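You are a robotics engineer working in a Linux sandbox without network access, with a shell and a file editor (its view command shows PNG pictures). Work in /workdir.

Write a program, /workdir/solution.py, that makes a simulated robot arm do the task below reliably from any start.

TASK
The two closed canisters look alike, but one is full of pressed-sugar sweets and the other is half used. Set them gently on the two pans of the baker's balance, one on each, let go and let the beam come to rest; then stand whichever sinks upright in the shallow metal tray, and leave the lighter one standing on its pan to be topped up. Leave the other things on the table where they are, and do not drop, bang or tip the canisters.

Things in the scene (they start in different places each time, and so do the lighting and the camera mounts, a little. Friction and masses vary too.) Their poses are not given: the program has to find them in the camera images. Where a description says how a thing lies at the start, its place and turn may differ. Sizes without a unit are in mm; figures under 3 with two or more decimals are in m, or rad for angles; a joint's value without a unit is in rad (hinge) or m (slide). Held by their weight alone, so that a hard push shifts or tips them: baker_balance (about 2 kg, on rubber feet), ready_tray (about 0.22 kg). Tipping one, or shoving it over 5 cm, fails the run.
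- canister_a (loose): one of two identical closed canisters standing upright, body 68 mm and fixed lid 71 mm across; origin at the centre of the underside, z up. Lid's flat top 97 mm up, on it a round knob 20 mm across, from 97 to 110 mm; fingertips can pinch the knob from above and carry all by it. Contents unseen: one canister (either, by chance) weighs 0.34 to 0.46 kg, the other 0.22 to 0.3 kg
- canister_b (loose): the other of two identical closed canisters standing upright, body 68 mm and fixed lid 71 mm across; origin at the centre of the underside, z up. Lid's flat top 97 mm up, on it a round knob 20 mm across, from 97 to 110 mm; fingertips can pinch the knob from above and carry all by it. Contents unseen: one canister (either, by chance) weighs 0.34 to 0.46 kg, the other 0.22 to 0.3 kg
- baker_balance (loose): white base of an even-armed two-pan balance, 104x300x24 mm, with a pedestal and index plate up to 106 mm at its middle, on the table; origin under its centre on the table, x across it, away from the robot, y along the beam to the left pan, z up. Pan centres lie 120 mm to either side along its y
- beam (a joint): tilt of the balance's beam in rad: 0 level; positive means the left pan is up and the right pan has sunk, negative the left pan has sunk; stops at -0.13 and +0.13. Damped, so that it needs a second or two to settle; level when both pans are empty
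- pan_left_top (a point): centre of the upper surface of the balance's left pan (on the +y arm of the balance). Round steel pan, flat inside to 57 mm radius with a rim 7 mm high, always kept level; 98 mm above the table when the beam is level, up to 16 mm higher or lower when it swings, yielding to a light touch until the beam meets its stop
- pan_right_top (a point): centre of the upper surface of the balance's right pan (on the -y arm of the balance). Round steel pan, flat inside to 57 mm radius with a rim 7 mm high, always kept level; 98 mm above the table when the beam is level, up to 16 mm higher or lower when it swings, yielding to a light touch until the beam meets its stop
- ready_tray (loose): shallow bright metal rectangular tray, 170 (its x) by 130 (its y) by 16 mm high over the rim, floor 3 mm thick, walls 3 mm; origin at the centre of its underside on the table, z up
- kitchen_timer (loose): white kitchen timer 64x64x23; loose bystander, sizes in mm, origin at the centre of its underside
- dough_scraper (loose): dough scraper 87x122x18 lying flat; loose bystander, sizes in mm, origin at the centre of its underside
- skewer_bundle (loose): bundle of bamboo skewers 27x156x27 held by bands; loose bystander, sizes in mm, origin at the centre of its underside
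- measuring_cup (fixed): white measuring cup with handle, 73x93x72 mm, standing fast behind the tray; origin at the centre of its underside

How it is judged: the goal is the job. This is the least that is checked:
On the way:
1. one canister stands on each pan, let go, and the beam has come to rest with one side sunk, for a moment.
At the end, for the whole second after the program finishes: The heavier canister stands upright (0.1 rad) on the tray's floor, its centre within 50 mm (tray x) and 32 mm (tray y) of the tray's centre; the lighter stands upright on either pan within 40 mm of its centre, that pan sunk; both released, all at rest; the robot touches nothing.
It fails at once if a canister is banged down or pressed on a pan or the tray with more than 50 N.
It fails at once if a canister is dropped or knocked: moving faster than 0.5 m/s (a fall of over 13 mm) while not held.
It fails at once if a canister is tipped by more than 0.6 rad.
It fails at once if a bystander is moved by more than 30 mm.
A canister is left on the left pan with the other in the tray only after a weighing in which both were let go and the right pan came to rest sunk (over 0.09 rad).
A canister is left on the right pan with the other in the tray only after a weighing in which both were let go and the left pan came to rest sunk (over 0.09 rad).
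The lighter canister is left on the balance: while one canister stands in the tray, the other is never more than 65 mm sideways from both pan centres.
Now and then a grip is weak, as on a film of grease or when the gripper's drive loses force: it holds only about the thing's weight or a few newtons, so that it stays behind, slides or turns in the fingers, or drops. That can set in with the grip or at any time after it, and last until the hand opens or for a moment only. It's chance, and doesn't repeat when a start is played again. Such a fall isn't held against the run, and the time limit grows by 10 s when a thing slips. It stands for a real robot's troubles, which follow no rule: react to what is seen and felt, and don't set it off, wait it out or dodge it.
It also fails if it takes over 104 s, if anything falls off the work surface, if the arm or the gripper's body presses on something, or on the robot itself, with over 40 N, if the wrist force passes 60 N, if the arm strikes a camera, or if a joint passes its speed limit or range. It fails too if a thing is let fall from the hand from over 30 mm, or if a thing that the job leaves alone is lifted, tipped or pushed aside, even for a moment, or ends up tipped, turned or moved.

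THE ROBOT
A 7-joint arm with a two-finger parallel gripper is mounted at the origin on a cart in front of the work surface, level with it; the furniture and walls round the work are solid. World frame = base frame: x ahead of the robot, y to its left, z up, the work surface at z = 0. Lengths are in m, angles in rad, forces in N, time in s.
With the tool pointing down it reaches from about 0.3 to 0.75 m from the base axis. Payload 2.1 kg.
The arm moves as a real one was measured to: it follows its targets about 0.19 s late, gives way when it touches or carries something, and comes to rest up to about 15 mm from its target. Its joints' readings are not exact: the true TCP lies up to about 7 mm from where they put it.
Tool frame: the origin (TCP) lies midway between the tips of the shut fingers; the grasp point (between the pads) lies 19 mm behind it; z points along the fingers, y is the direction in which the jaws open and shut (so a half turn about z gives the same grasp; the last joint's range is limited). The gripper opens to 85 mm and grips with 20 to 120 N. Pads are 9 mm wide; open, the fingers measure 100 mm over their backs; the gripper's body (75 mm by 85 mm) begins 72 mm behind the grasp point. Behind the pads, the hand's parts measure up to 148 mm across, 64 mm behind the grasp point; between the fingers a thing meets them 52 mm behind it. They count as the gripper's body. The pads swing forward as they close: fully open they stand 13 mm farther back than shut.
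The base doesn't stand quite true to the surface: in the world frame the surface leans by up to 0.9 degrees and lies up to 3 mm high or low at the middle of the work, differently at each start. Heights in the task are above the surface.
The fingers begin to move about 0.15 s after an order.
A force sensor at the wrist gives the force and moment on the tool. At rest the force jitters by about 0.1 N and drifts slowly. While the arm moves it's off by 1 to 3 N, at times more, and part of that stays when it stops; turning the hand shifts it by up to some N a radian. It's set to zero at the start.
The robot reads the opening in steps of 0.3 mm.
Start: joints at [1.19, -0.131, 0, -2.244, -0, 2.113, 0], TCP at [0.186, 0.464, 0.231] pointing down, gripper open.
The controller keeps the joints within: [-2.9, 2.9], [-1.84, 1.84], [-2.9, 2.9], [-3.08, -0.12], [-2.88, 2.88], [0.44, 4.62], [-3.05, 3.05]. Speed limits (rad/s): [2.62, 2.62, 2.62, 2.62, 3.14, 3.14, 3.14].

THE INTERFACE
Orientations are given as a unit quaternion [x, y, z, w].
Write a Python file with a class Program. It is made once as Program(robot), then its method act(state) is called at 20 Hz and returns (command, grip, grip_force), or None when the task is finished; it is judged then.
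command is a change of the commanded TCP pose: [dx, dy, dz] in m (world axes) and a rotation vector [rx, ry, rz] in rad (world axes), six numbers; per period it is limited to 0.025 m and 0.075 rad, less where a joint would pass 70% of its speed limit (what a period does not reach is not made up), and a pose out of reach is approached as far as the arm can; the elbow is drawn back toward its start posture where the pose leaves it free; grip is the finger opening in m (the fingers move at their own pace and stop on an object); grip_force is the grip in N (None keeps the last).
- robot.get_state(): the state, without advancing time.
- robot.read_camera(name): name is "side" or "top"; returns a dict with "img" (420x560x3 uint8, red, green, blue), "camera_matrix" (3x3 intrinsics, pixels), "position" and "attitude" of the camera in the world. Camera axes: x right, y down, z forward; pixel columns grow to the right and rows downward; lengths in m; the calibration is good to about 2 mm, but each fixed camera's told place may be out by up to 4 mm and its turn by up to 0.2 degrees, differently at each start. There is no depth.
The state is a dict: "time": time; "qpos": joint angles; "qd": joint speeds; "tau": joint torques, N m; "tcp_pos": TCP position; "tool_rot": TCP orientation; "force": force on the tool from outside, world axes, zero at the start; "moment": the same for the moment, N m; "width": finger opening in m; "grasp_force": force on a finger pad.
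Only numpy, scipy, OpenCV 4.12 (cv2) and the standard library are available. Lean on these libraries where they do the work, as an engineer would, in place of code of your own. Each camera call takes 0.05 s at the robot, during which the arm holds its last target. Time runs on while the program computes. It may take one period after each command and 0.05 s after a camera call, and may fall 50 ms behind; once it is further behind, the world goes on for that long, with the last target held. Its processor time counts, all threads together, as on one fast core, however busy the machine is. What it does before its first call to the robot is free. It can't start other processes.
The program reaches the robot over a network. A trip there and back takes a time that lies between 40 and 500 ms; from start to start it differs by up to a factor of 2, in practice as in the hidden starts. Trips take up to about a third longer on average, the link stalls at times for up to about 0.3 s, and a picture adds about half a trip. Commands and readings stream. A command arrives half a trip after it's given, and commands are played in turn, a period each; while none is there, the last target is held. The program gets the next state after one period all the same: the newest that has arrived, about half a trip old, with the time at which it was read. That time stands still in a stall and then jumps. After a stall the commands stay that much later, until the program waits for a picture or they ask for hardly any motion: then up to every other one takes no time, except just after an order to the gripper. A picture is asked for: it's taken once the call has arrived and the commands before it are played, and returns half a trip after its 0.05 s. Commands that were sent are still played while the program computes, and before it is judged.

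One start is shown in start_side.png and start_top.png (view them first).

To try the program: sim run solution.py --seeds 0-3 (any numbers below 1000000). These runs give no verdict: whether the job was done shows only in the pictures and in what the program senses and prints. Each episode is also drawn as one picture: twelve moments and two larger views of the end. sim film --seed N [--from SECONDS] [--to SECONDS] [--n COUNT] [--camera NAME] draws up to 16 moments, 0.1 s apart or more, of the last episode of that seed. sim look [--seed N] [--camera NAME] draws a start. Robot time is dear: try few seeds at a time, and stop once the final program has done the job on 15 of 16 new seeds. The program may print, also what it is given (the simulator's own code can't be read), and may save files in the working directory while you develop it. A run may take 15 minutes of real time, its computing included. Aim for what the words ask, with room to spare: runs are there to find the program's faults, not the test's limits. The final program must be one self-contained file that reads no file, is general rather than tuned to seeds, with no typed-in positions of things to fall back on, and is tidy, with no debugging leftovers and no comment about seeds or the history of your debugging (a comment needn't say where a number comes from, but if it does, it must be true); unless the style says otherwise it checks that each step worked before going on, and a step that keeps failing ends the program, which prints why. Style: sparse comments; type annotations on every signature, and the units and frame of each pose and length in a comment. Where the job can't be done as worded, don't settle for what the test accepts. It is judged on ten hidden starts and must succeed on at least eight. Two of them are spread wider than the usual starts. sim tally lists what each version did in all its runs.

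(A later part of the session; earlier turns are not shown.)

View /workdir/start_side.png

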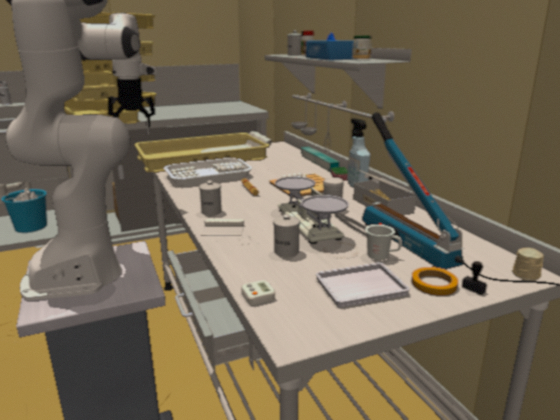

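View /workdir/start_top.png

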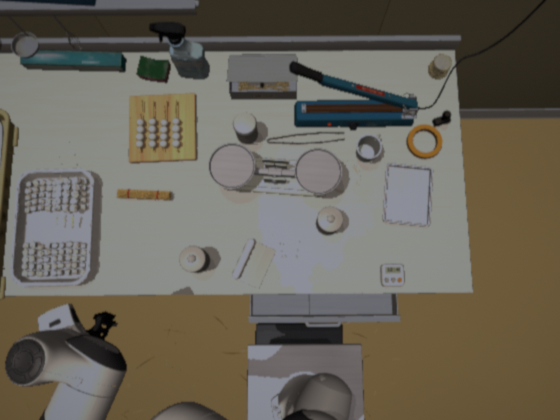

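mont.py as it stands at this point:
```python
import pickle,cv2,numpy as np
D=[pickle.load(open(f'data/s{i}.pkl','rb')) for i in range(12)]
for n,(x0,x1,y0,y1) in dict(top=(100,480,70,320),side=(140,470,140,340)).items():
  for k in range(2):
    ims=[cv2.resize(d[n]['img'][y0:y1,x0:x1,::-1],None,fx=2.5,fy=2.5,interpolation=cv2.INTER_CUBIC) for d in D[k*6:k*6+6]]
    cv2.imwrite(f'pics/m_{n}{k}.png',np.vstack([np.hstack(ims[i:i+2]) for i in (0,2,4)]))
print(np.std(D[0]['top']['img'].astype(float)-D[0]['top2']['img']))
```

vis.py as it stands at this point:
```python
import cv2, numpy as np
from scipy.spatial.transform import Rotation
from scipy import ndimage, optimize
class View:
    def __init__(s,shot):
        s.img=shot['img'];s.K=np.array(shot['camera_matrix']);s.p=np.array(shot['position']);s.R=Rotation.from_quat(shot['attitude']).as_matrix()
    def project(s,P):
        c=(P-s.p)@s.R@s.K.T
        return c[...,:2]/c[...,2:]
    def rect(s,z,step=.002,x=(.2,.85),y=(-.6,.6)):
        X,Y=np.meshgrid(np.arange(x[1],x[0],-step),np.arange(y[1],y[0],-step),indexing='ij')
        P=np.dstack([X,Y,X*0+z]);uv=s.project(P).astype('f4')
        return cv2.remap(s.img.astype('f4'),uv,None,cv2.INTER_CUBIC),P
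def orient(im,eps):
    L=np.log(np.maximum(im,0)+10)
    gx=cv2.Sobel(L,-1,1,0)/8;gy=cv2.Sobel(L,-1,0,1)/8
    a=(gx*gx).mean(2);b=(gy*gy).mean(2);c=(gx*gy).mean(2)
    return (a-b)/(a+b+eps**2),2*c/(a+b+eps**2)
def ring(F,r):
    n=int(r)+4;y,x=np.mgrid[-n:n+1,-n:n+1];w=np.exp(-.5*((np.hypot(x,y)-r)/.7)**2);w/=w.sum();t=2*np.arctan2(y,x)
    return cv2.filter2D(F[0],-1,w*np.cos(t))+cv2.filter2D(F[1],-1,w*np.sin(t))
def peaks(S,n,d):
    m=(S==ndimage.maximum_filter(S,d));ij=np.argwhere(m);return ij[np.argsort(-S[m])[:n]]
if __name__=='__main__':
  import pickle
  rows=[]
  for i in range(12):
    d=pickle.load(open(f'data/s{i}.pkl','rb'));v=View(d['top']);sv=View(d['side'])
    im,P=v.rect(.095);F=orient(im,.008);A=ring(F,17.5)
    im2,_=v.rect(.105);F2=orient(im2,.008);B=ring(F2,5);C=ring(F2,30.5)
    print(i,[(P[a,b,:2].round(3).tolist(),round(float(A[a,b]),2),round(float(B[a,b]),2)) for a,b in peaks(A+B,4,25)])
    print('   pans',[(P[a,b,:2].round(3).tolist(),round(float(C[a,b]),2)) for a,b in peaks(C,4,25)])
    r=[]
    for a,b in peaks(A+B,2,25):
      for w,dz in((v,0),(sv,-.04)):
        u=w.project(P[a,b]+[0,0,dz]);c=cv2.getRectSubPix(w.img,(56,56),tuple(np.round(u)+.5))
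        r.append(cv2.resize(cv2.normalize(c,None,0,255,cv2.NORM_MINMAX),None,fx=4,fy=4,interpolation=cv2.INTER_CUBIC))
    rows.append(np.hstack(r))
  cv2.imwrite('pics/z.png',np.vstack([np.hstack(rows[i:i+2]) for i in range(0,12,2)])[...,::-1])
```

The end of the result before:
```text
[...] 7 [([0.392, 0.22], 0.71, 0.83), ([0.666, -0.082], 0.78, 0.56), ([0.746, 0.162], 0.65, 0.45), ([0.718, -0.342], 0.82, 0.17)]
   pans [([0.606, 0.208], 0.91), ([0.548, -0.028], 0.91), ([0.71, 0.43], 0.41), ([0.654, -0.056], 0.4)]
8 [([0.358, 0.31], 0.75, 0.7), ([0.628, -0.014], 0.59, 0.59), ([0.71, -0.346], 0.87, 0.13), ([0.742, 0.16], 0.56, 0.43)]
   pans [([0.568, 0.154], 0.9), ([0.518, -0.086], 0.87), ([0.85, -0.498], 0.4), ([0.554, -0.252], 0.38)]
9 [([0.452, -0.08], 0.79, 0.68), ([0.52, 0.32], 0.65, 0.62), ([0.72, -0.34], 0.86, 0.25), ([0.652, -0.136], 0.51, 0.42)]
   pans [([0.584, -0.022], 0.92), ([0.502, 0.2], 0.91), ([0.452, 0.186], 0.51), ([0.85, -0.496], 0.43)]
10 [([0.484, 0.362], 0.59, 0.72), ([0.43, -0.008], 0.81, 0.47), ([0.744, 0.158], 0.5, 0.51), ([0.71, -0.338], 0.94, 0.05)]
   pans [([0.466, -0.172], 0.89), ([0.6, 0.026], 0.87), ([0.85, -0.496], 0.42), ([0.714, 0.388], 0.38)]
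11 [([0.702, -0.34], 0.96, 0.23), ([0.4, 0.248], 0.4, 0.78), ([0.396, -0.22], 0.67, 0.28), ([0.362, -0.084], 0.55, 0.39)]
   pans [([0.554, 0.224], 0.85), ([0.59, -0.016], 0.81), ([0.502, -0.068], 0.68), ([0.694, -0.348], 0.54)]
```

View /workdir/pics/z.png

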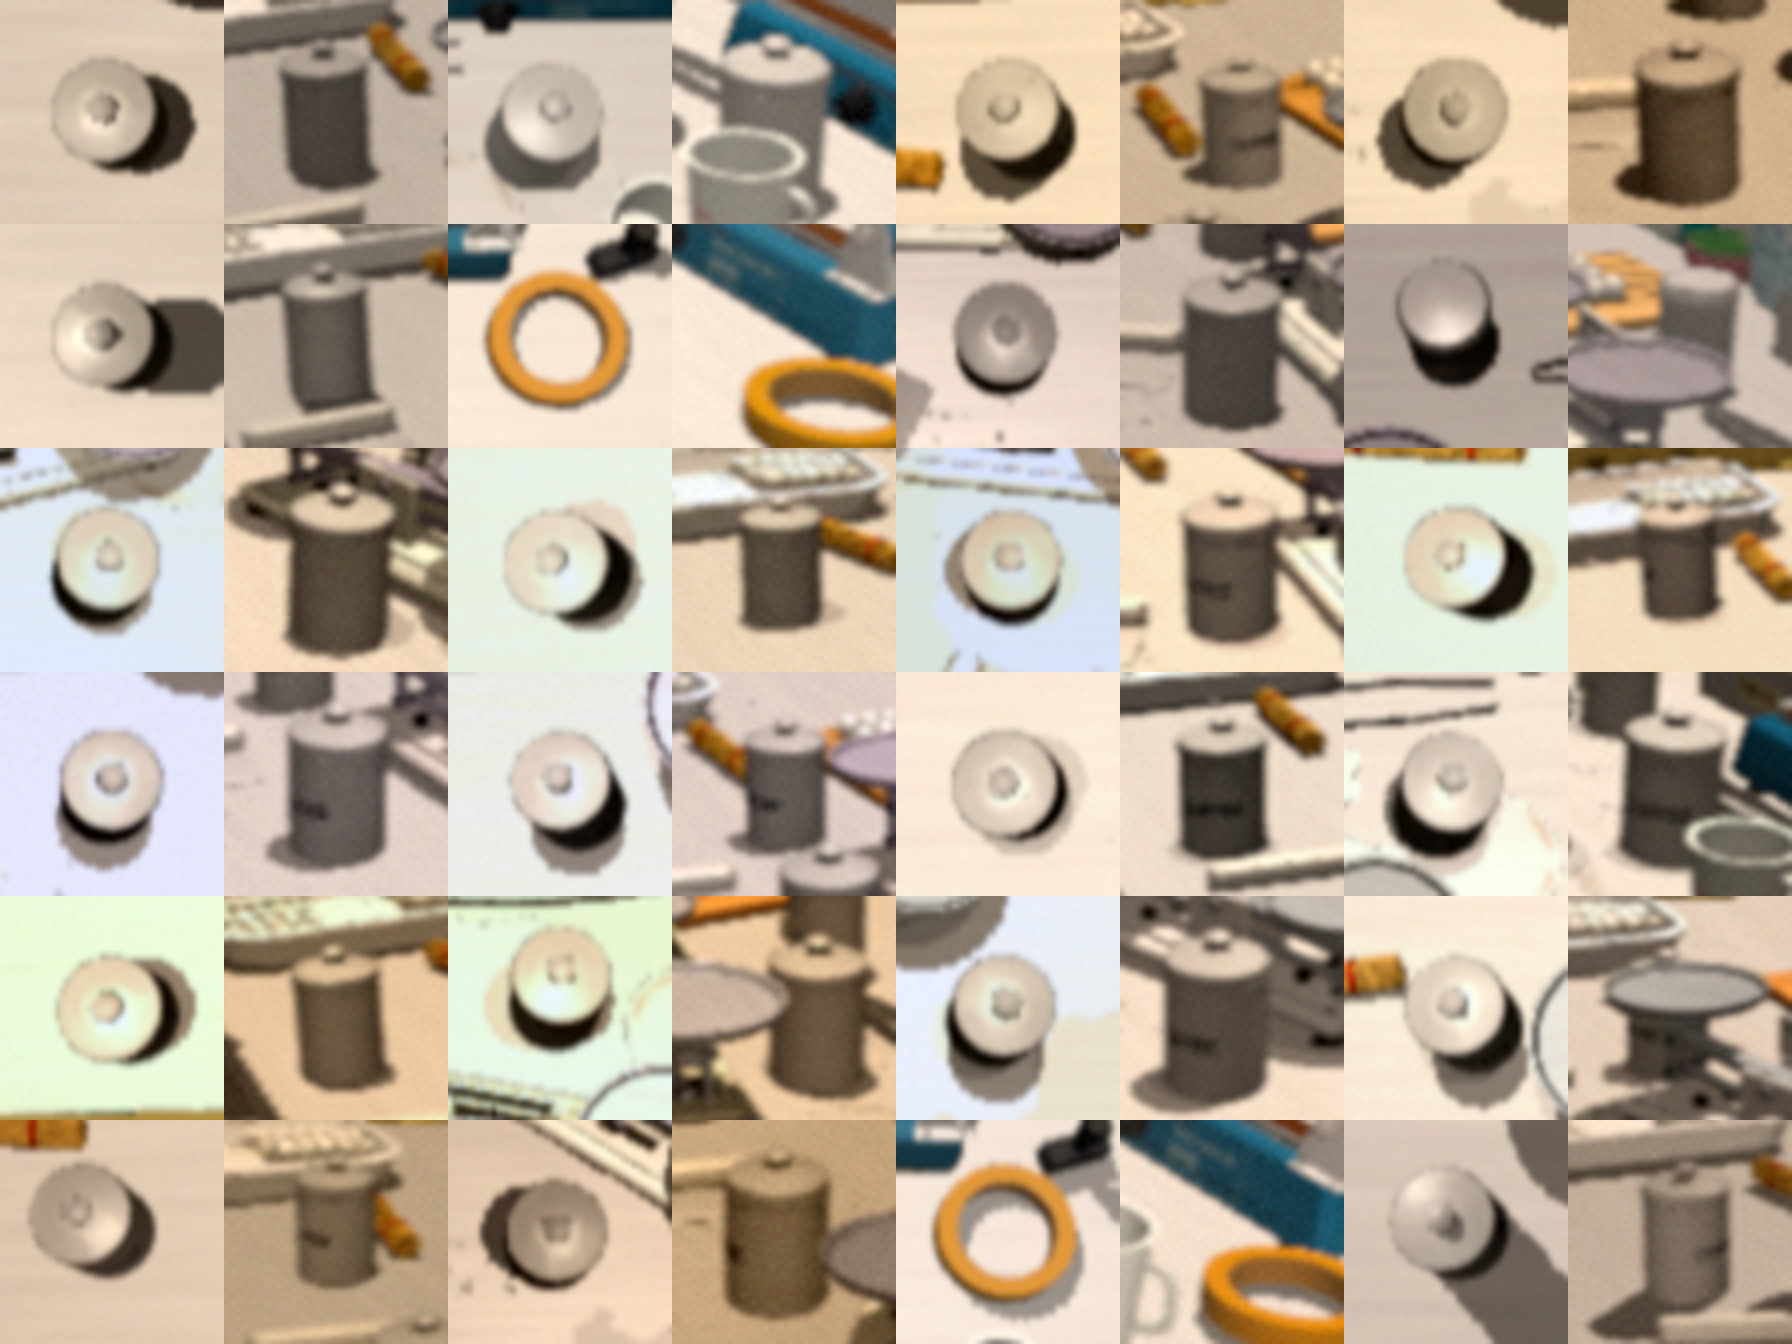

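```bash
cd /workdir; cat > percept.py <<'E'
"""Weigh two canisters on the baker's balance and stand the heavier one in the tray.

Unless a comment says otherwise, lengths are in m, angles in rad, forces in N and
times in s, and positions and directions are in the world (base) frame.
"""

from collections import deque
from collections.abc import Callable, Generator
from dataclasses import dataclass
from typing import Any

import cv2
import numpy as np
from scipy import ndimage
from scipy.spatial.transform import Rotation

cv2.setNumThreads(1)

Array = np.ndarray
Command = tuple[Array, float, float]
Step = Generator[Command, None, Any]

UP = np.array([0.0, 0.0, 1.0])

# Canister: m, heights above its underside.
BODY_RADIUS = 0.034
LID_RADIUS = 0.0355
LID_RIM_HEIGHT = 0.091
KNOB_RADIUS = 0.010
KNOB_TOP = 0.110

# Balance and tray: m, heights above the table.
PAN_ARM = 0.120
PAN_HEIGHT = 0.098
PAN_RIM_HEIGHT = 0.105
PAN_RADIUS = 0.062
TRAY_HALF_SIZE = (0.084, 0.064)
TRAY_HEIGHT = 0.016
TRAY_FLOOR = 0.003

# The part of the table that is searched: m, world.
SEARCH_X = (0.22, 0.82)
SEARCH_Y = (-0.62, 0.62)
SEARCH_STEP = 0.002
MAX_REACH = 0.82


class TaskError(Exception):
    """A step has failed for good."""


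def heading(angle: float | Array) -> Array:
    """Horizontal unit vectors at the given angles from world x."""
    return np.stack([np.cos(angle), np.sin(angle), np.zeros_like(angle)], axis=-1)


def lattice(first: Array, second: Array, count: int) -> Array:
    """Shifts (m, world) of up to `count` steps each way along two step vectors."""
    steps = np.arange(-count, count + 1)
    return (steps[:, None, None] * first + steps[None, :, None] * second).reshape(-1, 3)


# An outline is an (n, 2, 3) array of edge points (m, world) and their unit tangents.


def arc(centre: Array, radius: float, middle: float = 0.0, span: float = 2 * np.pi,
        count: int = 48) -> Array:
    angles = middle + span * ((np.arange(count) + 0.5) / count - 0.5)
    return np.stack([centre + radius * heading(angles), heading(angles + np.pi / 2)], axis=1)


def segment(start: Array, end: Array, count: int = 20) -> Array:
    tangent = (end - start) / np.linalg.norm(end - start)
    return np.stack([np.linspace(start, end, count), np.tile(tangent, (count, 1))], axis=1)


def tray_outline(centre: Array, yaw: float) -> Array:
    x, y = TRAY_HALF_SIZE[0] * heading(yaw), TRAY_HALF_SIZE[1] * heading(yaw + np.pi / 2)
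    return np.concatenate([segment(centre + out - 0.88 * along, centre + out + 0.88 * along, 40)
                           for out, along in ((x, y), (-x, y), (y, x), (-y, x))])


def edge_field(log_image: Array, contrast: float) -> Array:
    """Edge normals as (cos, sin) of twice their angle, fading out below `contrast` per pixel."""
    gx = cv2.Scharr(log_image, -1, 1, 0, scale=1 / 32)
    gy = cv2.Scharr(log_image, -1, 0, 1, scale=1 / 32)
    xx, yy, xy = (cv2.transform(p, np.full((1, 3), 1 / 3)) for p in (gx * gx, gy * gy, gx * gy))
    return np.dstack([xx - yy, 2 * xy]) / (xx + yy + contrast ** 2)[..., None]


class View:
    """One calibrated picture."""

    def __init__(self, shot: dict[str, Any]) -> None:
        self.log_image = np.log(shot["img"].astype(np.float32) + 10)
        self.position = np.asarray(shot["position"], float)  # m, world
        attitude = Rotation.from_quat(shot["attitude"]).as_matrix()
        self.projection = attitude @ np.asarray(shot["camera_matrix"]).T
        self.edges = edge_field(self.log_image, 0.03)

    def project(self, points: Array) -> Array:
        """World points (m) to pixels."""
        rays = (points - self.position) @ self.projection
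        return (rays[..., :2] / rays[..., 2:]).astype(np.float32)

    def sample(self, image: Array, points: Array) -> Array:
        """Values of `image` at a two-dimensional array of world points (m)."""
        return cv2.remap(image, self.project(points), None, cv2.INTER_CUBIC,
                         borderMode=cv2.BORDER_REPLICATE)

    def bearing(self, point: Array) -> float:
        """Angle from world x of the line of sight to a point (m, world)."""
        return float(np.arctan2(point[1] - self.position[1], point[0] - self.position[0]))

    def rightward(self, point: Array) -> Array:
        """Horizontal unit vector across the line of sight to a point (m, world)."""
        return heading(self.bearing(point) - np.pi / 2)

    def scores(self, outline: Array, shifts: Array) -> Array:
        """Agreement (at most 1) of the edges with an outline under each small shift (m, world)."""
        points, tangents = outline[:, 0], outline[:, 1]
        along = self.project(points + 0.002 * tangents) - self.project(points)
        twice = 2 * np.arctan2(along[:, 1], along[:, 0])
        edges = self.sample(self.edges, points + shifts[:, None])
        return -(edges[..., 0] * np.cos(twice) + edges[..., 1] * np.sin(twice)).mean(axis=1)

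    def match(self, outline: Array, shifts: Array) -> tuple[Array, float]:
        """The shift (m, world) that lays an outline on the edges, and its score."""
        scores = self.scores(outline, shifts)
        return summit(shifts, scores), float(scores.max())

    def canister_outline(self, foot: Array) -> Array:
        """Outline, from the side, of a canister whose underside is at `foot` (m, world)."""
        flank = BODY_RADIUS * self.rightward(foot)
        return np.concatenate([
            *(segment(foot + s * flank + 0.008 * UP, foot + s * flank + 0.082 * UP) for s in (-1, 1)),
            arc(foot, BODY_RADIUS, self.bearing(foot) + np.pi, 2.2, 14),
            arc(foot + LID_RIM_HEIGHT * UP, LID_RADIUS, count=28)])


def summit(places: Array, scores: Array) -> Array:
    """Centre (m, world) of the highest peak of the scores."""
    near = np.linalg.norm(places - places[scores.argmax()], axis=1) < 0.006
    weights = near * np.maximum(scores - scores.max() + 0.15 * np.ptp(scores), 1e-9)
    return np.average(places, axis=0, weights=weights)


class Plan:
    """The top picture resampled on a horizontal plane at `height` (m, world)."""

    def __init__(self, top: View, height: float) -> None:
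        x, y = np.meshgrid(np.arange(*SEARCH_X, SEARCH_STEP), np.arange(*SEARCH_Y, SEARCH_STEP))
        self.points = np.dstack([x, y, np.full_like(x, height)])
        self.log_image = top.sample(top.log_image, self.points)
        self.edges = edge_field(self.log_image, 0.008)

    def outline_map(self, outline: Array) -> Array:
        """Edge agreement with an outline about the origin, for its centre at every cell."""
        cells = np.rint(outline[:, 0, :2] / SEARCH_STEP).astype(int)
        half = np.abs(cells).max()
        twice = 2 * np.arctan2(outline[:, 1, 1], outline[:, 1, 0])
        kernel = np.zeros((2 * half + 1, 2 * half + 1, 2), np.float32)
        np.add.at(kernel, (cells[:, 1] + half, cells[:, 0] + half), -heading(twice)[:, :2])
        return sum(cv2.filter2D(self.edges[..., i], -1, kernel[..., i]) for i in (0, 1)) / len(cells)

    def peaks(self, scores: Array, count: int) -> list[tuple[Array, float]]:
        """The best local maxima in reach, as position (m, world) and score."""
        found = scores == ndimage.maximum_filter(scores, 15)
        found &= np.hypot(self.points[..., 0], self.points[..., 1]) < MAX_REACH
        points, values = self.points[found], scores[found]
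        return [(points[i], float(values[i])) for i in np.argsort(-values)[:count]]


FLAT_SHIFTS = lattice(0.0007 * heading(0.0), 0.0007 * heading(np.pi / 2), 8)  # m, world


@dataclass
class Balance:
    centre: Array  # m, world, on the table
    axis: Array  # unit vector toward the left pan, world

    def pan(self, side: int, tilt: float = 0.0) -> Array:
        """Centre (m, world) of the left (+1) or right (-1) pan's floor at a beam tilt."""
        arm = PAN_ARM * (np.cos(tilt) * self.axis + np.sin(tilt) * UP)
        return self.centre + PAN_HEIGHT * UP + side * arm

    def rims(self, tilt: float) -> Array:
        lift = (PAN_RIM_HEIGHT - PAN_HEIGHT) * UP
        return np.concatenate([arc(self.pan(side, tilt) + lift, PAN_RADIUS) for side in (1, -1)])


def find_balance(top: View) -> Balance:
    plan = Plan(top, PAN_RIM_HEIGHT)
    circles = plan.peaks(plan.outline_map(arc(np.zeros(3), PAN_RADIUS, count=180)), 8)
    pairs = [(min(s, t), a, b) for a, s in circles for b, t in circles
             if a[1] > b[1] and abs(np.linalg.norm(a - b) - 2 * PAN_ARM) < 0.012]
    score, *rims = max(pairs, key=lambda pair: pair[0], default=(0.0,))
    if score < 0.5:
        raise TaskError("the balance is not to be seen")
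    left, right = (rim + top.match(arc(rim, PAN_RADIUS), FLAT_SHIFTS)[0] for rim in rims)
    return Balance((left + right) / 2 - PAN_RIM_HEIGHT * UP, (left - right) / np.linalg.norm(left - right))


def find_tray(top: View, side: View) -> Array:
    """Centre (m, world) of the tray's floor."""
    plan = Plan(top, TRAY_HEIGHT)
    yaws = np.radians(np.arange(-90, 90, 3))
    maps = np.array([plan.outline_map(tray_outline(np.zeros(3), yaw)) for yaw in yaws])
    candidates = []
    for centre, top_score in plan.peaks(maps.max(axis=0), 5):
        yaw = yaws[maps[:, (plan.points == centre).all(axis=2)].argmax()]
        shifts = lattice(0.002 * side.rightward(centre), 0.002 * UP, 6)
        candidates.append((top_score + side.match(tray_outline(centre, yaw), shifts)[1], centre))
    score, centre = max(candidates, key=lambda candidate: candidate[0])
    print('tray',np.round([c[0] for c in candidates],2)) #DBG
    if score < 0.7:
        raise TaskError("the tray is not to be seen")
    return centre + (TRAY_FLOOR - TRAY_HEIGHT) * UP


def find_canisters(top: View, side: View, level: float = 0.0) -> list[Array]:
    """Undersides (m, world) of the canisters upright at height `level`, likeliest first."""
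    plan = Plan(top, level + LID_RIM_HEIGHT)
    detail = np.abs(cv2.Laplacian(cv2.GaussianBlur(top.log_image.mean(axis=2), (0, 0), 0.7), -1))
    candidates = []
    for lid, rim_score in plan.peaks(plan.outline_map(arc(np.zeros(3), LID_RADIUS, count=120)), 25):
        foot = lid + top.match(arc(lid, LID_RADIUS), FLAT_SHIFTS)[0] - LID_RIM_HEIGHT * UP
        # A knob on a smooth lid tells a canister from the other round things.
        knob = top.sample(detail, arc(foot + 0.105 * UP, KNOB_RADIUS)[None, :, 0]).mean()
        smooth = top.sample(detail, arc(foot + 0.096 * UP, 0.023)[None, :, 0]).mean()
        shifts = lattice(0.002 * side.rightward(foot), 0.002 * UP, 6)
        side_score = side.match(side.canister_outline(foot), shifts)[1]
        candidates.append((rim_score + side_score + (knob - smooth) / (knob + smooth + 0.004), foot, rim_score, side_score, knob, smooth))
    candidates.sort(key=lambda candidate: -candidate[0])
    for c in candidates[:4]: print('  ',round(c[0],2),c[1].round(4),np.round(c[2:],3)) #DBG
    return [c[1] for c in candidates if c[0] > 1.0]
E
cat > t1.py <<'E'
from percept import *
import pickle,time
ims=[]
for i in range(12):
    d=pickle.load(open(f'data/s{i}.pkl','rb'));t0=time.time();top=View(d['top']);side=View(d['side'])
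    print('seed',i)
    b=find_balance(top);t=find_tray(top,side);c=find_canisters(top,side)[:2]
    print('time',time.time()-t0)
    outs=[]
    for o,p in [(b.rims(0)[:48],b.pan(1)),(b.rims(0)[48:],b.pan(-1))]+[(side.canister_outline(f),f) for f in c]:
        sh,sc=side.match(o,lattice(.001*side.rightward(p),.001*UP,16));print('    side shift',round(sh@side.rightward(p)*1e3,1),round(sh[2]*1e3,1),round(sc,2));outs.append(o[:,0]+sh)
    im=cv2.resize(d['side']['img'][...,::-1],None,fx=3,fy=3,interpolation=cv2.INTER_CUBIC)
    for u in side.project(np.concatenate(outs+[t[None]])): cv2.circle(im,tuple(np.rint(u*3+1).astype(int)),1,(0,0,255),-1)
    ims.append(im[480:960,510:1140])
cv2.imwrite('pics/z.png',np.vstack([np.hstack(ims[i:i+3]) for i in range(0,12,3)]))
E
python3 t1.py
```

View /workdir/pics/z.png

```text
seed 0
tray [1.06 1.02 1.5  0.99 0.72]
   2.26 [0.4412 0.2594 0.    ] [0.777 0.721 0.044 0.004]
   2.06 [ 0.6906 -0.1799  0.    ] [0.822 0.448 0.052 0.004]
   1.34 [0.4318 0.232  0.    ] [0.591 0.738 0.049 0.048]
   1.14 [0.7471 0.1567 0.    ] [0.531 0.427 0.052 0.035]
time 0.9770369529724121
    side shift -7.5 5.2 0.87
    side shift 4.7 -8.0 0.8
    side shift -4.4 -4.7 0.72
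    side shift -5.1 -4.3 0.46
seed 1
tray [1.78 1.12 0.98 1.16 0.76]
   2.42 [ 0.4204 -0.007   0.    ] [0.861 0.752 0.047 0.003]
   2.33 [0.5785 0.3087 0.    ] [0.843 0.668 0.052 0.003]
   0.93 [ 0.6682 -0.1409  0.    ] [0.778 0.136 0.063 0.06 ]
   0.88 [0.7394 0.1643 0.    ] [0.545 0.225 0.048 0.039]
time 0.9400076866149902
    side shift 3.3 3.5 0.79
    side shift 6.0 -14.8 0.62
    side shift 6.2 -2.7 0.76
    side shift 6.2 -4.7 0.67
seed 2
tray [1.67 1.53 0.91 0.91 0.94]
   2.2 [0.4027 0.3174 0.    ] [0.803 0.763 0.044 0.008]
   2.14 [0.6313 0.0047 0.    ] [0.838 0.59  0.048 0.006]
   1.25 [ 0.6663 -0.1021  0.    ] [0.856 0.331 0.061 0.054]
   1.23 [ 0.6464 -0.1293  0.    ] [0.586 0.298 0.083 0.039]
time 0.9670720100402832
    side shift -7.7 1.0 0.78
    side shift -9.9 -12.5 0.81
    side shift -4.0 2.3 0.77
    side shift -7.2 2.4 0.6
seed 3
tray [1.75 1.04 1.17 1.19 1.02]
   2.18 [0.477  0.0111 0.    ] [0.902 0.714 0.03  0.007]
   1.92 [0.6201 0.3364 0.    ] [0.783 0.451 0.04  0.006]
   1.21 [0.739 0.155 0.   ] [0.716 0.322 0.052 0.036]
   1.14 [ 0.6525 -0.2029  0.    ] [0.812 0.297 0.062 0.058]
time 0.985382080078125
    side shift -3.5 -8.5 0.82
    side shift 1.1 -5.5 0.67
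    side shift 0.2 -6.0 0.72
    side shift -0.5 -2.7 0.45
seed 4
tray [1.78 1.31 1.24 0.95 0.95]
   2.41 [ 0.5233 -0.057   0.    ] [0.845 0.756 0.037 0.002]
   2.39 [0.4501 0.3724 0.    ] [0.784 0.8   0.038 0.002]
   1.29 [0.439  0.3498 0.    ] [0.694 0.792 0.044 0.066]
   1.27 [ 0.6143 -0.2121  0.    ] [0.812 0.321 0.077 0.058]
time 0.9843645095825195
    side shift -2.2 -11.5 0.72
    side shift 5.2 5.8 0.76
    side shift 2.2 -0.9 0.76
    side shift 1.1 -0.2 0.8
seed 5
tray [1.76 1.07 0.96 1.16 1.05]
   2.36 [0.5058 0.0702 0.    ] [0.846 0.738 0.037 0.003]
   2.25 [0.4798 0.4368 0.    ] [0.84  0.659 0.033 0.003]
   1.24 [ 0.6234 -0.1996  0.    ] [0.812 0.456 0.079 0.084]
   0.82 [0.7415 0.1628 0.    ] [0.602 0.351 0.055 0.073]
time 0.9925463199615479
    side shift 4.6 -4.9 0.78
    side shift 0.1 4.3 0.84
    side shift -3.0 2.6 0.75
    side shift -3.9 2.9 0.66
seed 6
tray [1.73 1.07 1.09 0.81 1.06]
   2.43 [ 0.491 -0.019  0.   ] [0.841 0.755 0.05  0.003]
   2.2 [0.5783 0.2749 0.    ] [0.812 0.619 0.031 0.002]
   1.24 [ 0.6246 -0.27    0.    ] [0.786 0.38  0.045 0.038]
   1.03 [0.7435 0.159  0.    ] [0.587 0.321 0.047 0.036]
time 0.9958798885345459
    side shift 5.8 3.2 0.81
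    side shift 3.6 1.8 0.78
    side shift -2.5 4.2 0.76
    side shift 0.1 4.2 0.62
seed 7
tray [1.82 0.88 0.81 0.87 0.79]
   2.38 [0.3936 0.2226 0.    ] [0.853 0.797 0.037 0.004]
   2.24 [ 0.6681 -0.0827  0.    ] [0.844 0.613 0.041 0.003]
   1.28 [0.7418 0.162  0.    ] [0.684 0.544 0.054 0.049]
   1.19 [ 0.624  -0.2209  0.    ] [0.782 0.352 0.074 0.066]
time 1.018455982208252
    side shift -5.3 -5.3 0.87
    side shift -3.5 4.0 0.85
    side shift -5.7 2.4 0.8
    side shift -6.8 0.7 0.63
seed 8
tray [1.84 1.22 0.98 0.97 0.92]
   2.48 [0.3572 0.3126 0.    ] [0.833 0.843 0.043 0.003]
   2.18 [ 0.6523 -0.0175  0.    ] [0.829 0.55  0.043 0.003]
   1.03 [ 0.6898 -0.1629  0.    ] [0.833 0.247 0.055 0.06 ]
   1.01 [0.6902 0.3385 0.    ] [0.428 0.119 0.058 0.02 ]
time 0.9653778076171875
    side shift 2.0 -9.5 0.71
    side shift 4.4 -0.5 0.75
    side shift 4.3 -5.6 0.85
    side shift 3.0 -6.0 0.55
seed 9
tray [1.89 0.86 0.71 0.96 0.94]
   2.34 [ 0.4541 -0.0801  0.    ] [0.84  0.694 0.056 0.004]
   1.89 [0.5236 0.3192 0.    ] [0.777 0.305 0.06  0.004]
   1.19 [ 0.6367 -0.1429  0.    ] [0.755 0.08  0.112 0.052]
   1.13 [0.7458 0.1608 0.    ] [0.56  0.512 0.057 0.051]
time 0.9167861938476562
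    side shift -8.6 3.0 0.73
    side shift -3.3 -12.6 0.76
    side shift -9.6 -2.5 0.7
    side shift -13.2 -1.5 0.32
seed 10
tray [1.54 0.9  1.07 0.92 0.78]
   2.22 [ 0.4295 -0.0098  0.    ] [0.869 0.691 0.032 0.005]
   2.09 [0.4976 0.3844 0.    ] [0.824 0.617 0.032 0.005]
   1.28 [ 0.6574 -0.1895  0.    ] [0.811 0.338 0.061 0.046]
   1.06 [0.742  0.1648 0.    ] [0.591 0.376 0.041 0.034]
time 0.942131757736206
    side shift -6.6 10.9 0.65
    side shift 0.6 -6.7 0.51
    side shift -2.7 4.4 0.69
    side shift -5.0 4.5 0.63
seed 11
tray [1.66 1.26 0.97 1.12 1.09]
   2.1 [ 0.3947 -0.2245  0.    ] [0.811 0.668 0.033 0.006]
   1.85 [0.4069 0.2578 0.    ] [0.685 0.723 0.033 0.011]
   1.35 [ 0.5905 -0.3329  0.    ] [0.802 0.295 0.056 0.032]
   0.91 [ 0.3641 -0.0848  0.    ] [0.617 0.252 0.065 0.059]
time 0.9711332321166992
    side shift 7.9 2.4 0.82
    side shift 3.3 3.1 0.64
    side shift 3.8 2.7 0.67
    side shift 5.1 0.3 0.73
```

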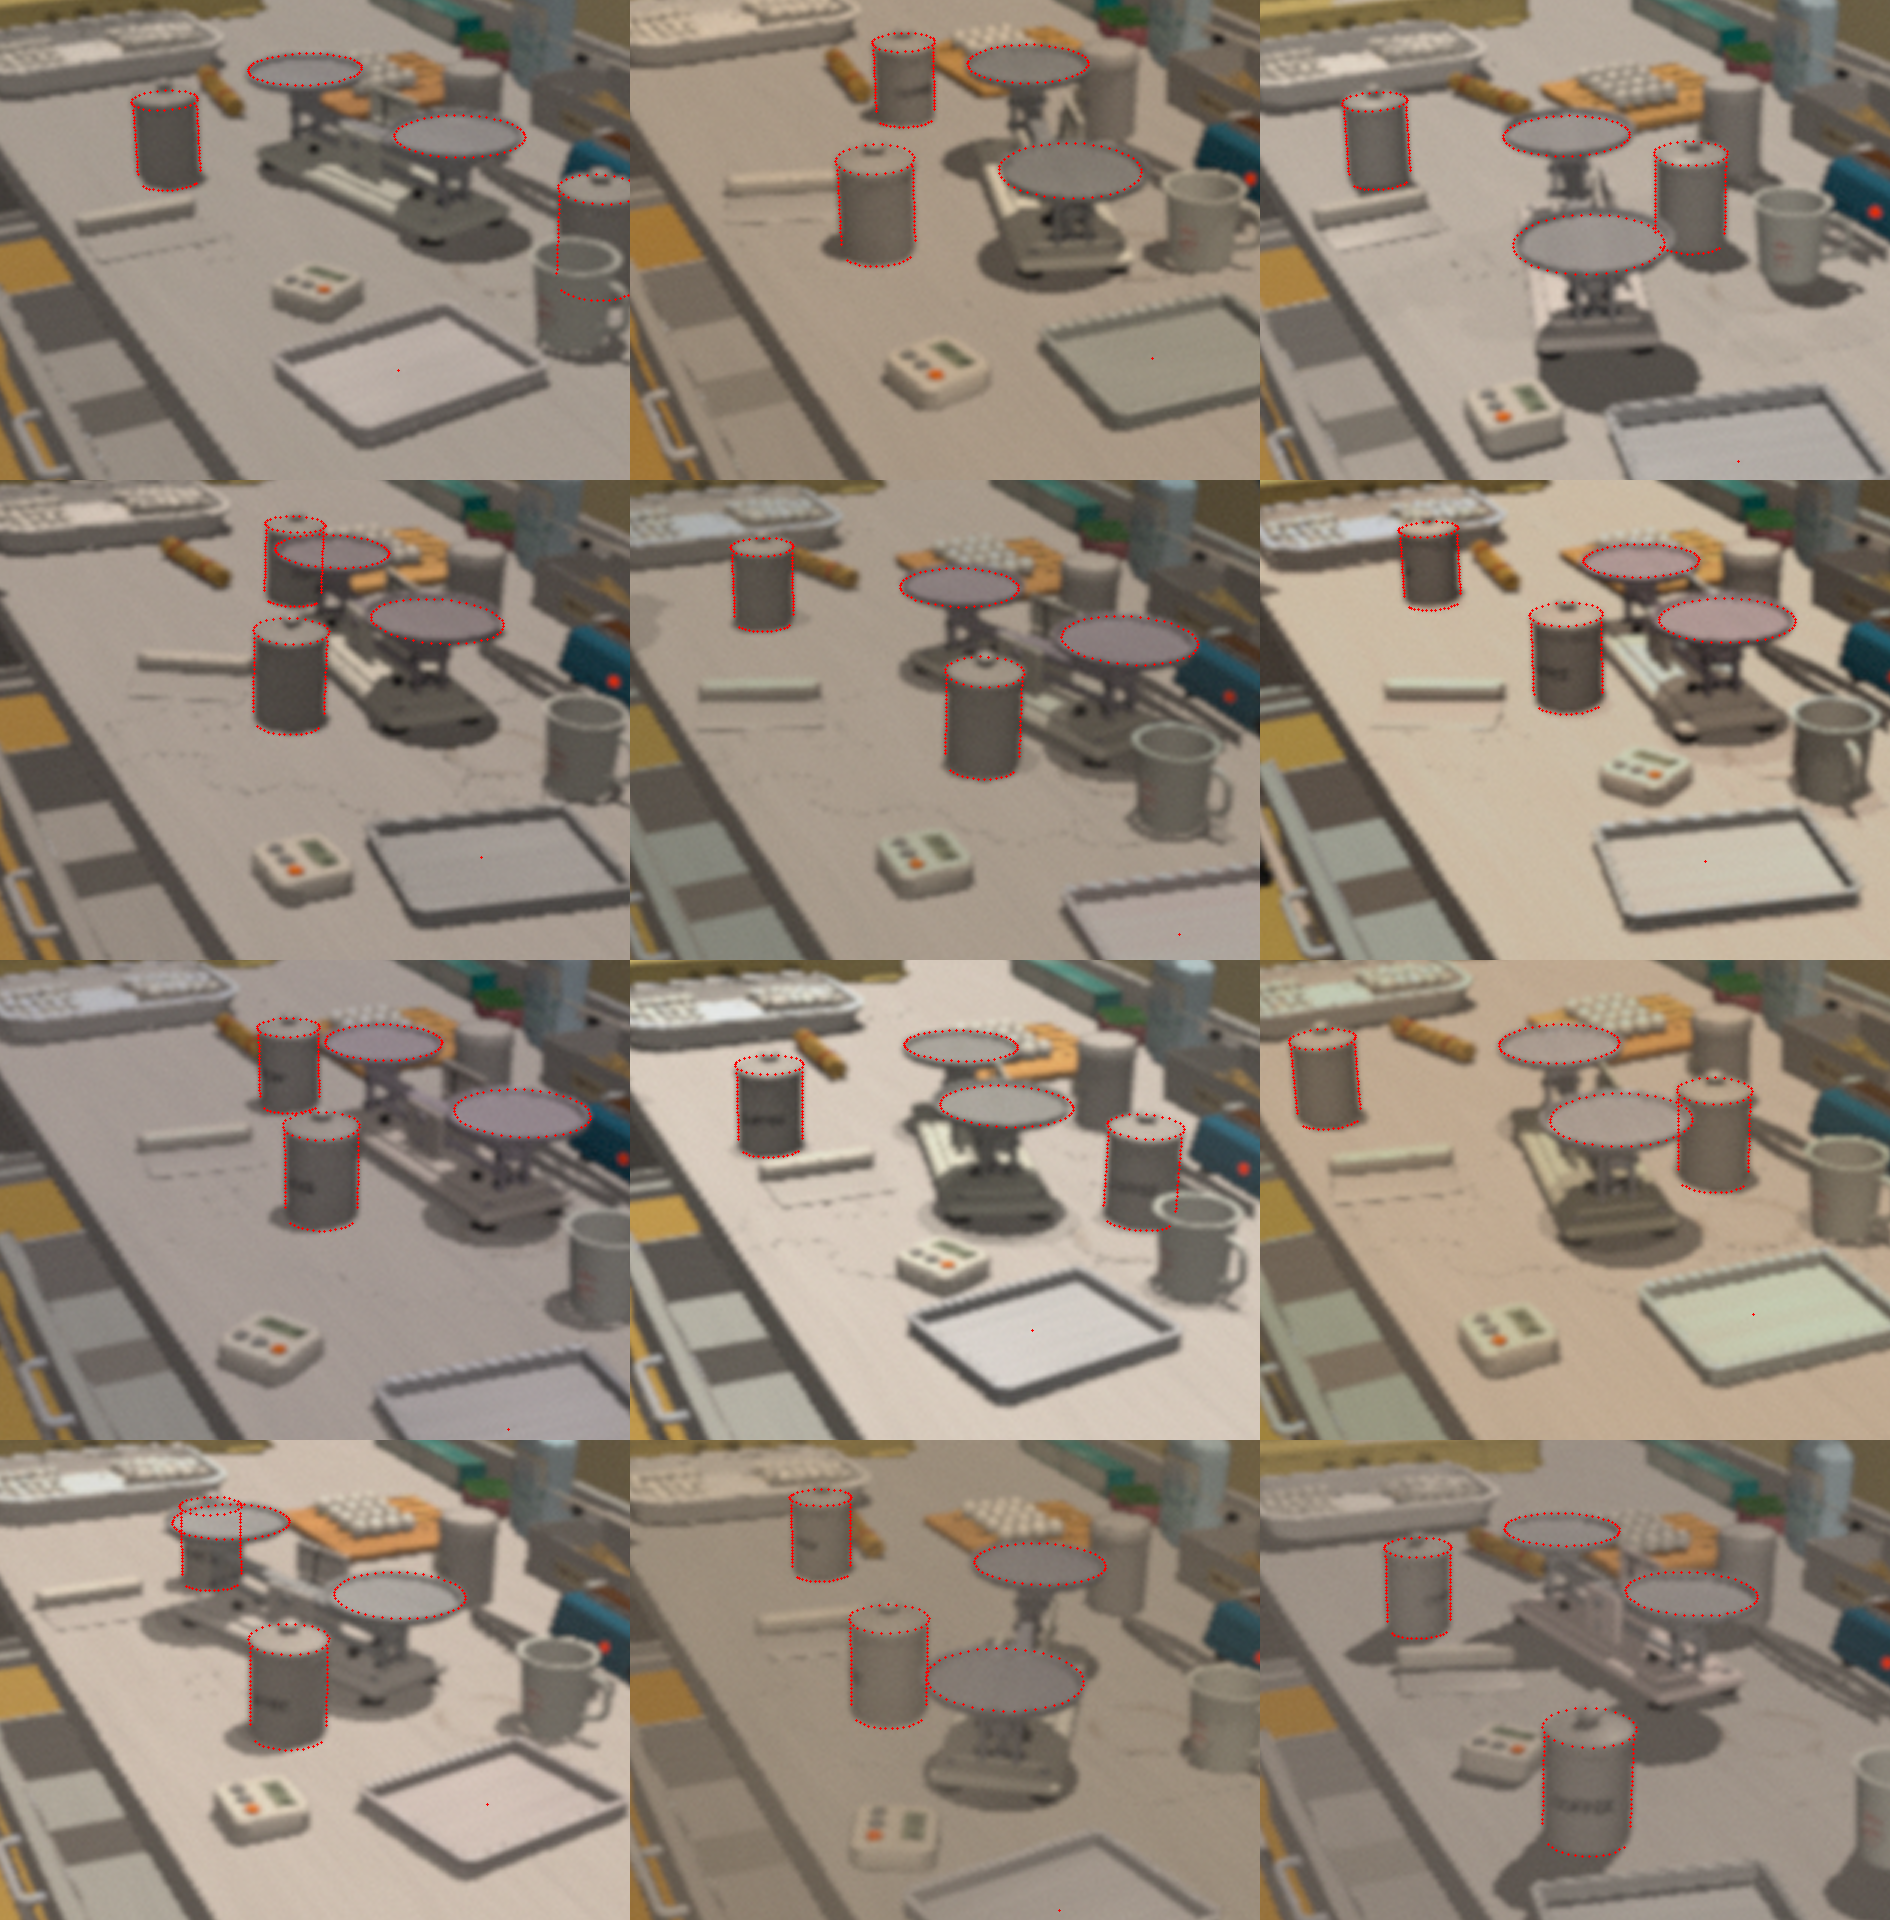

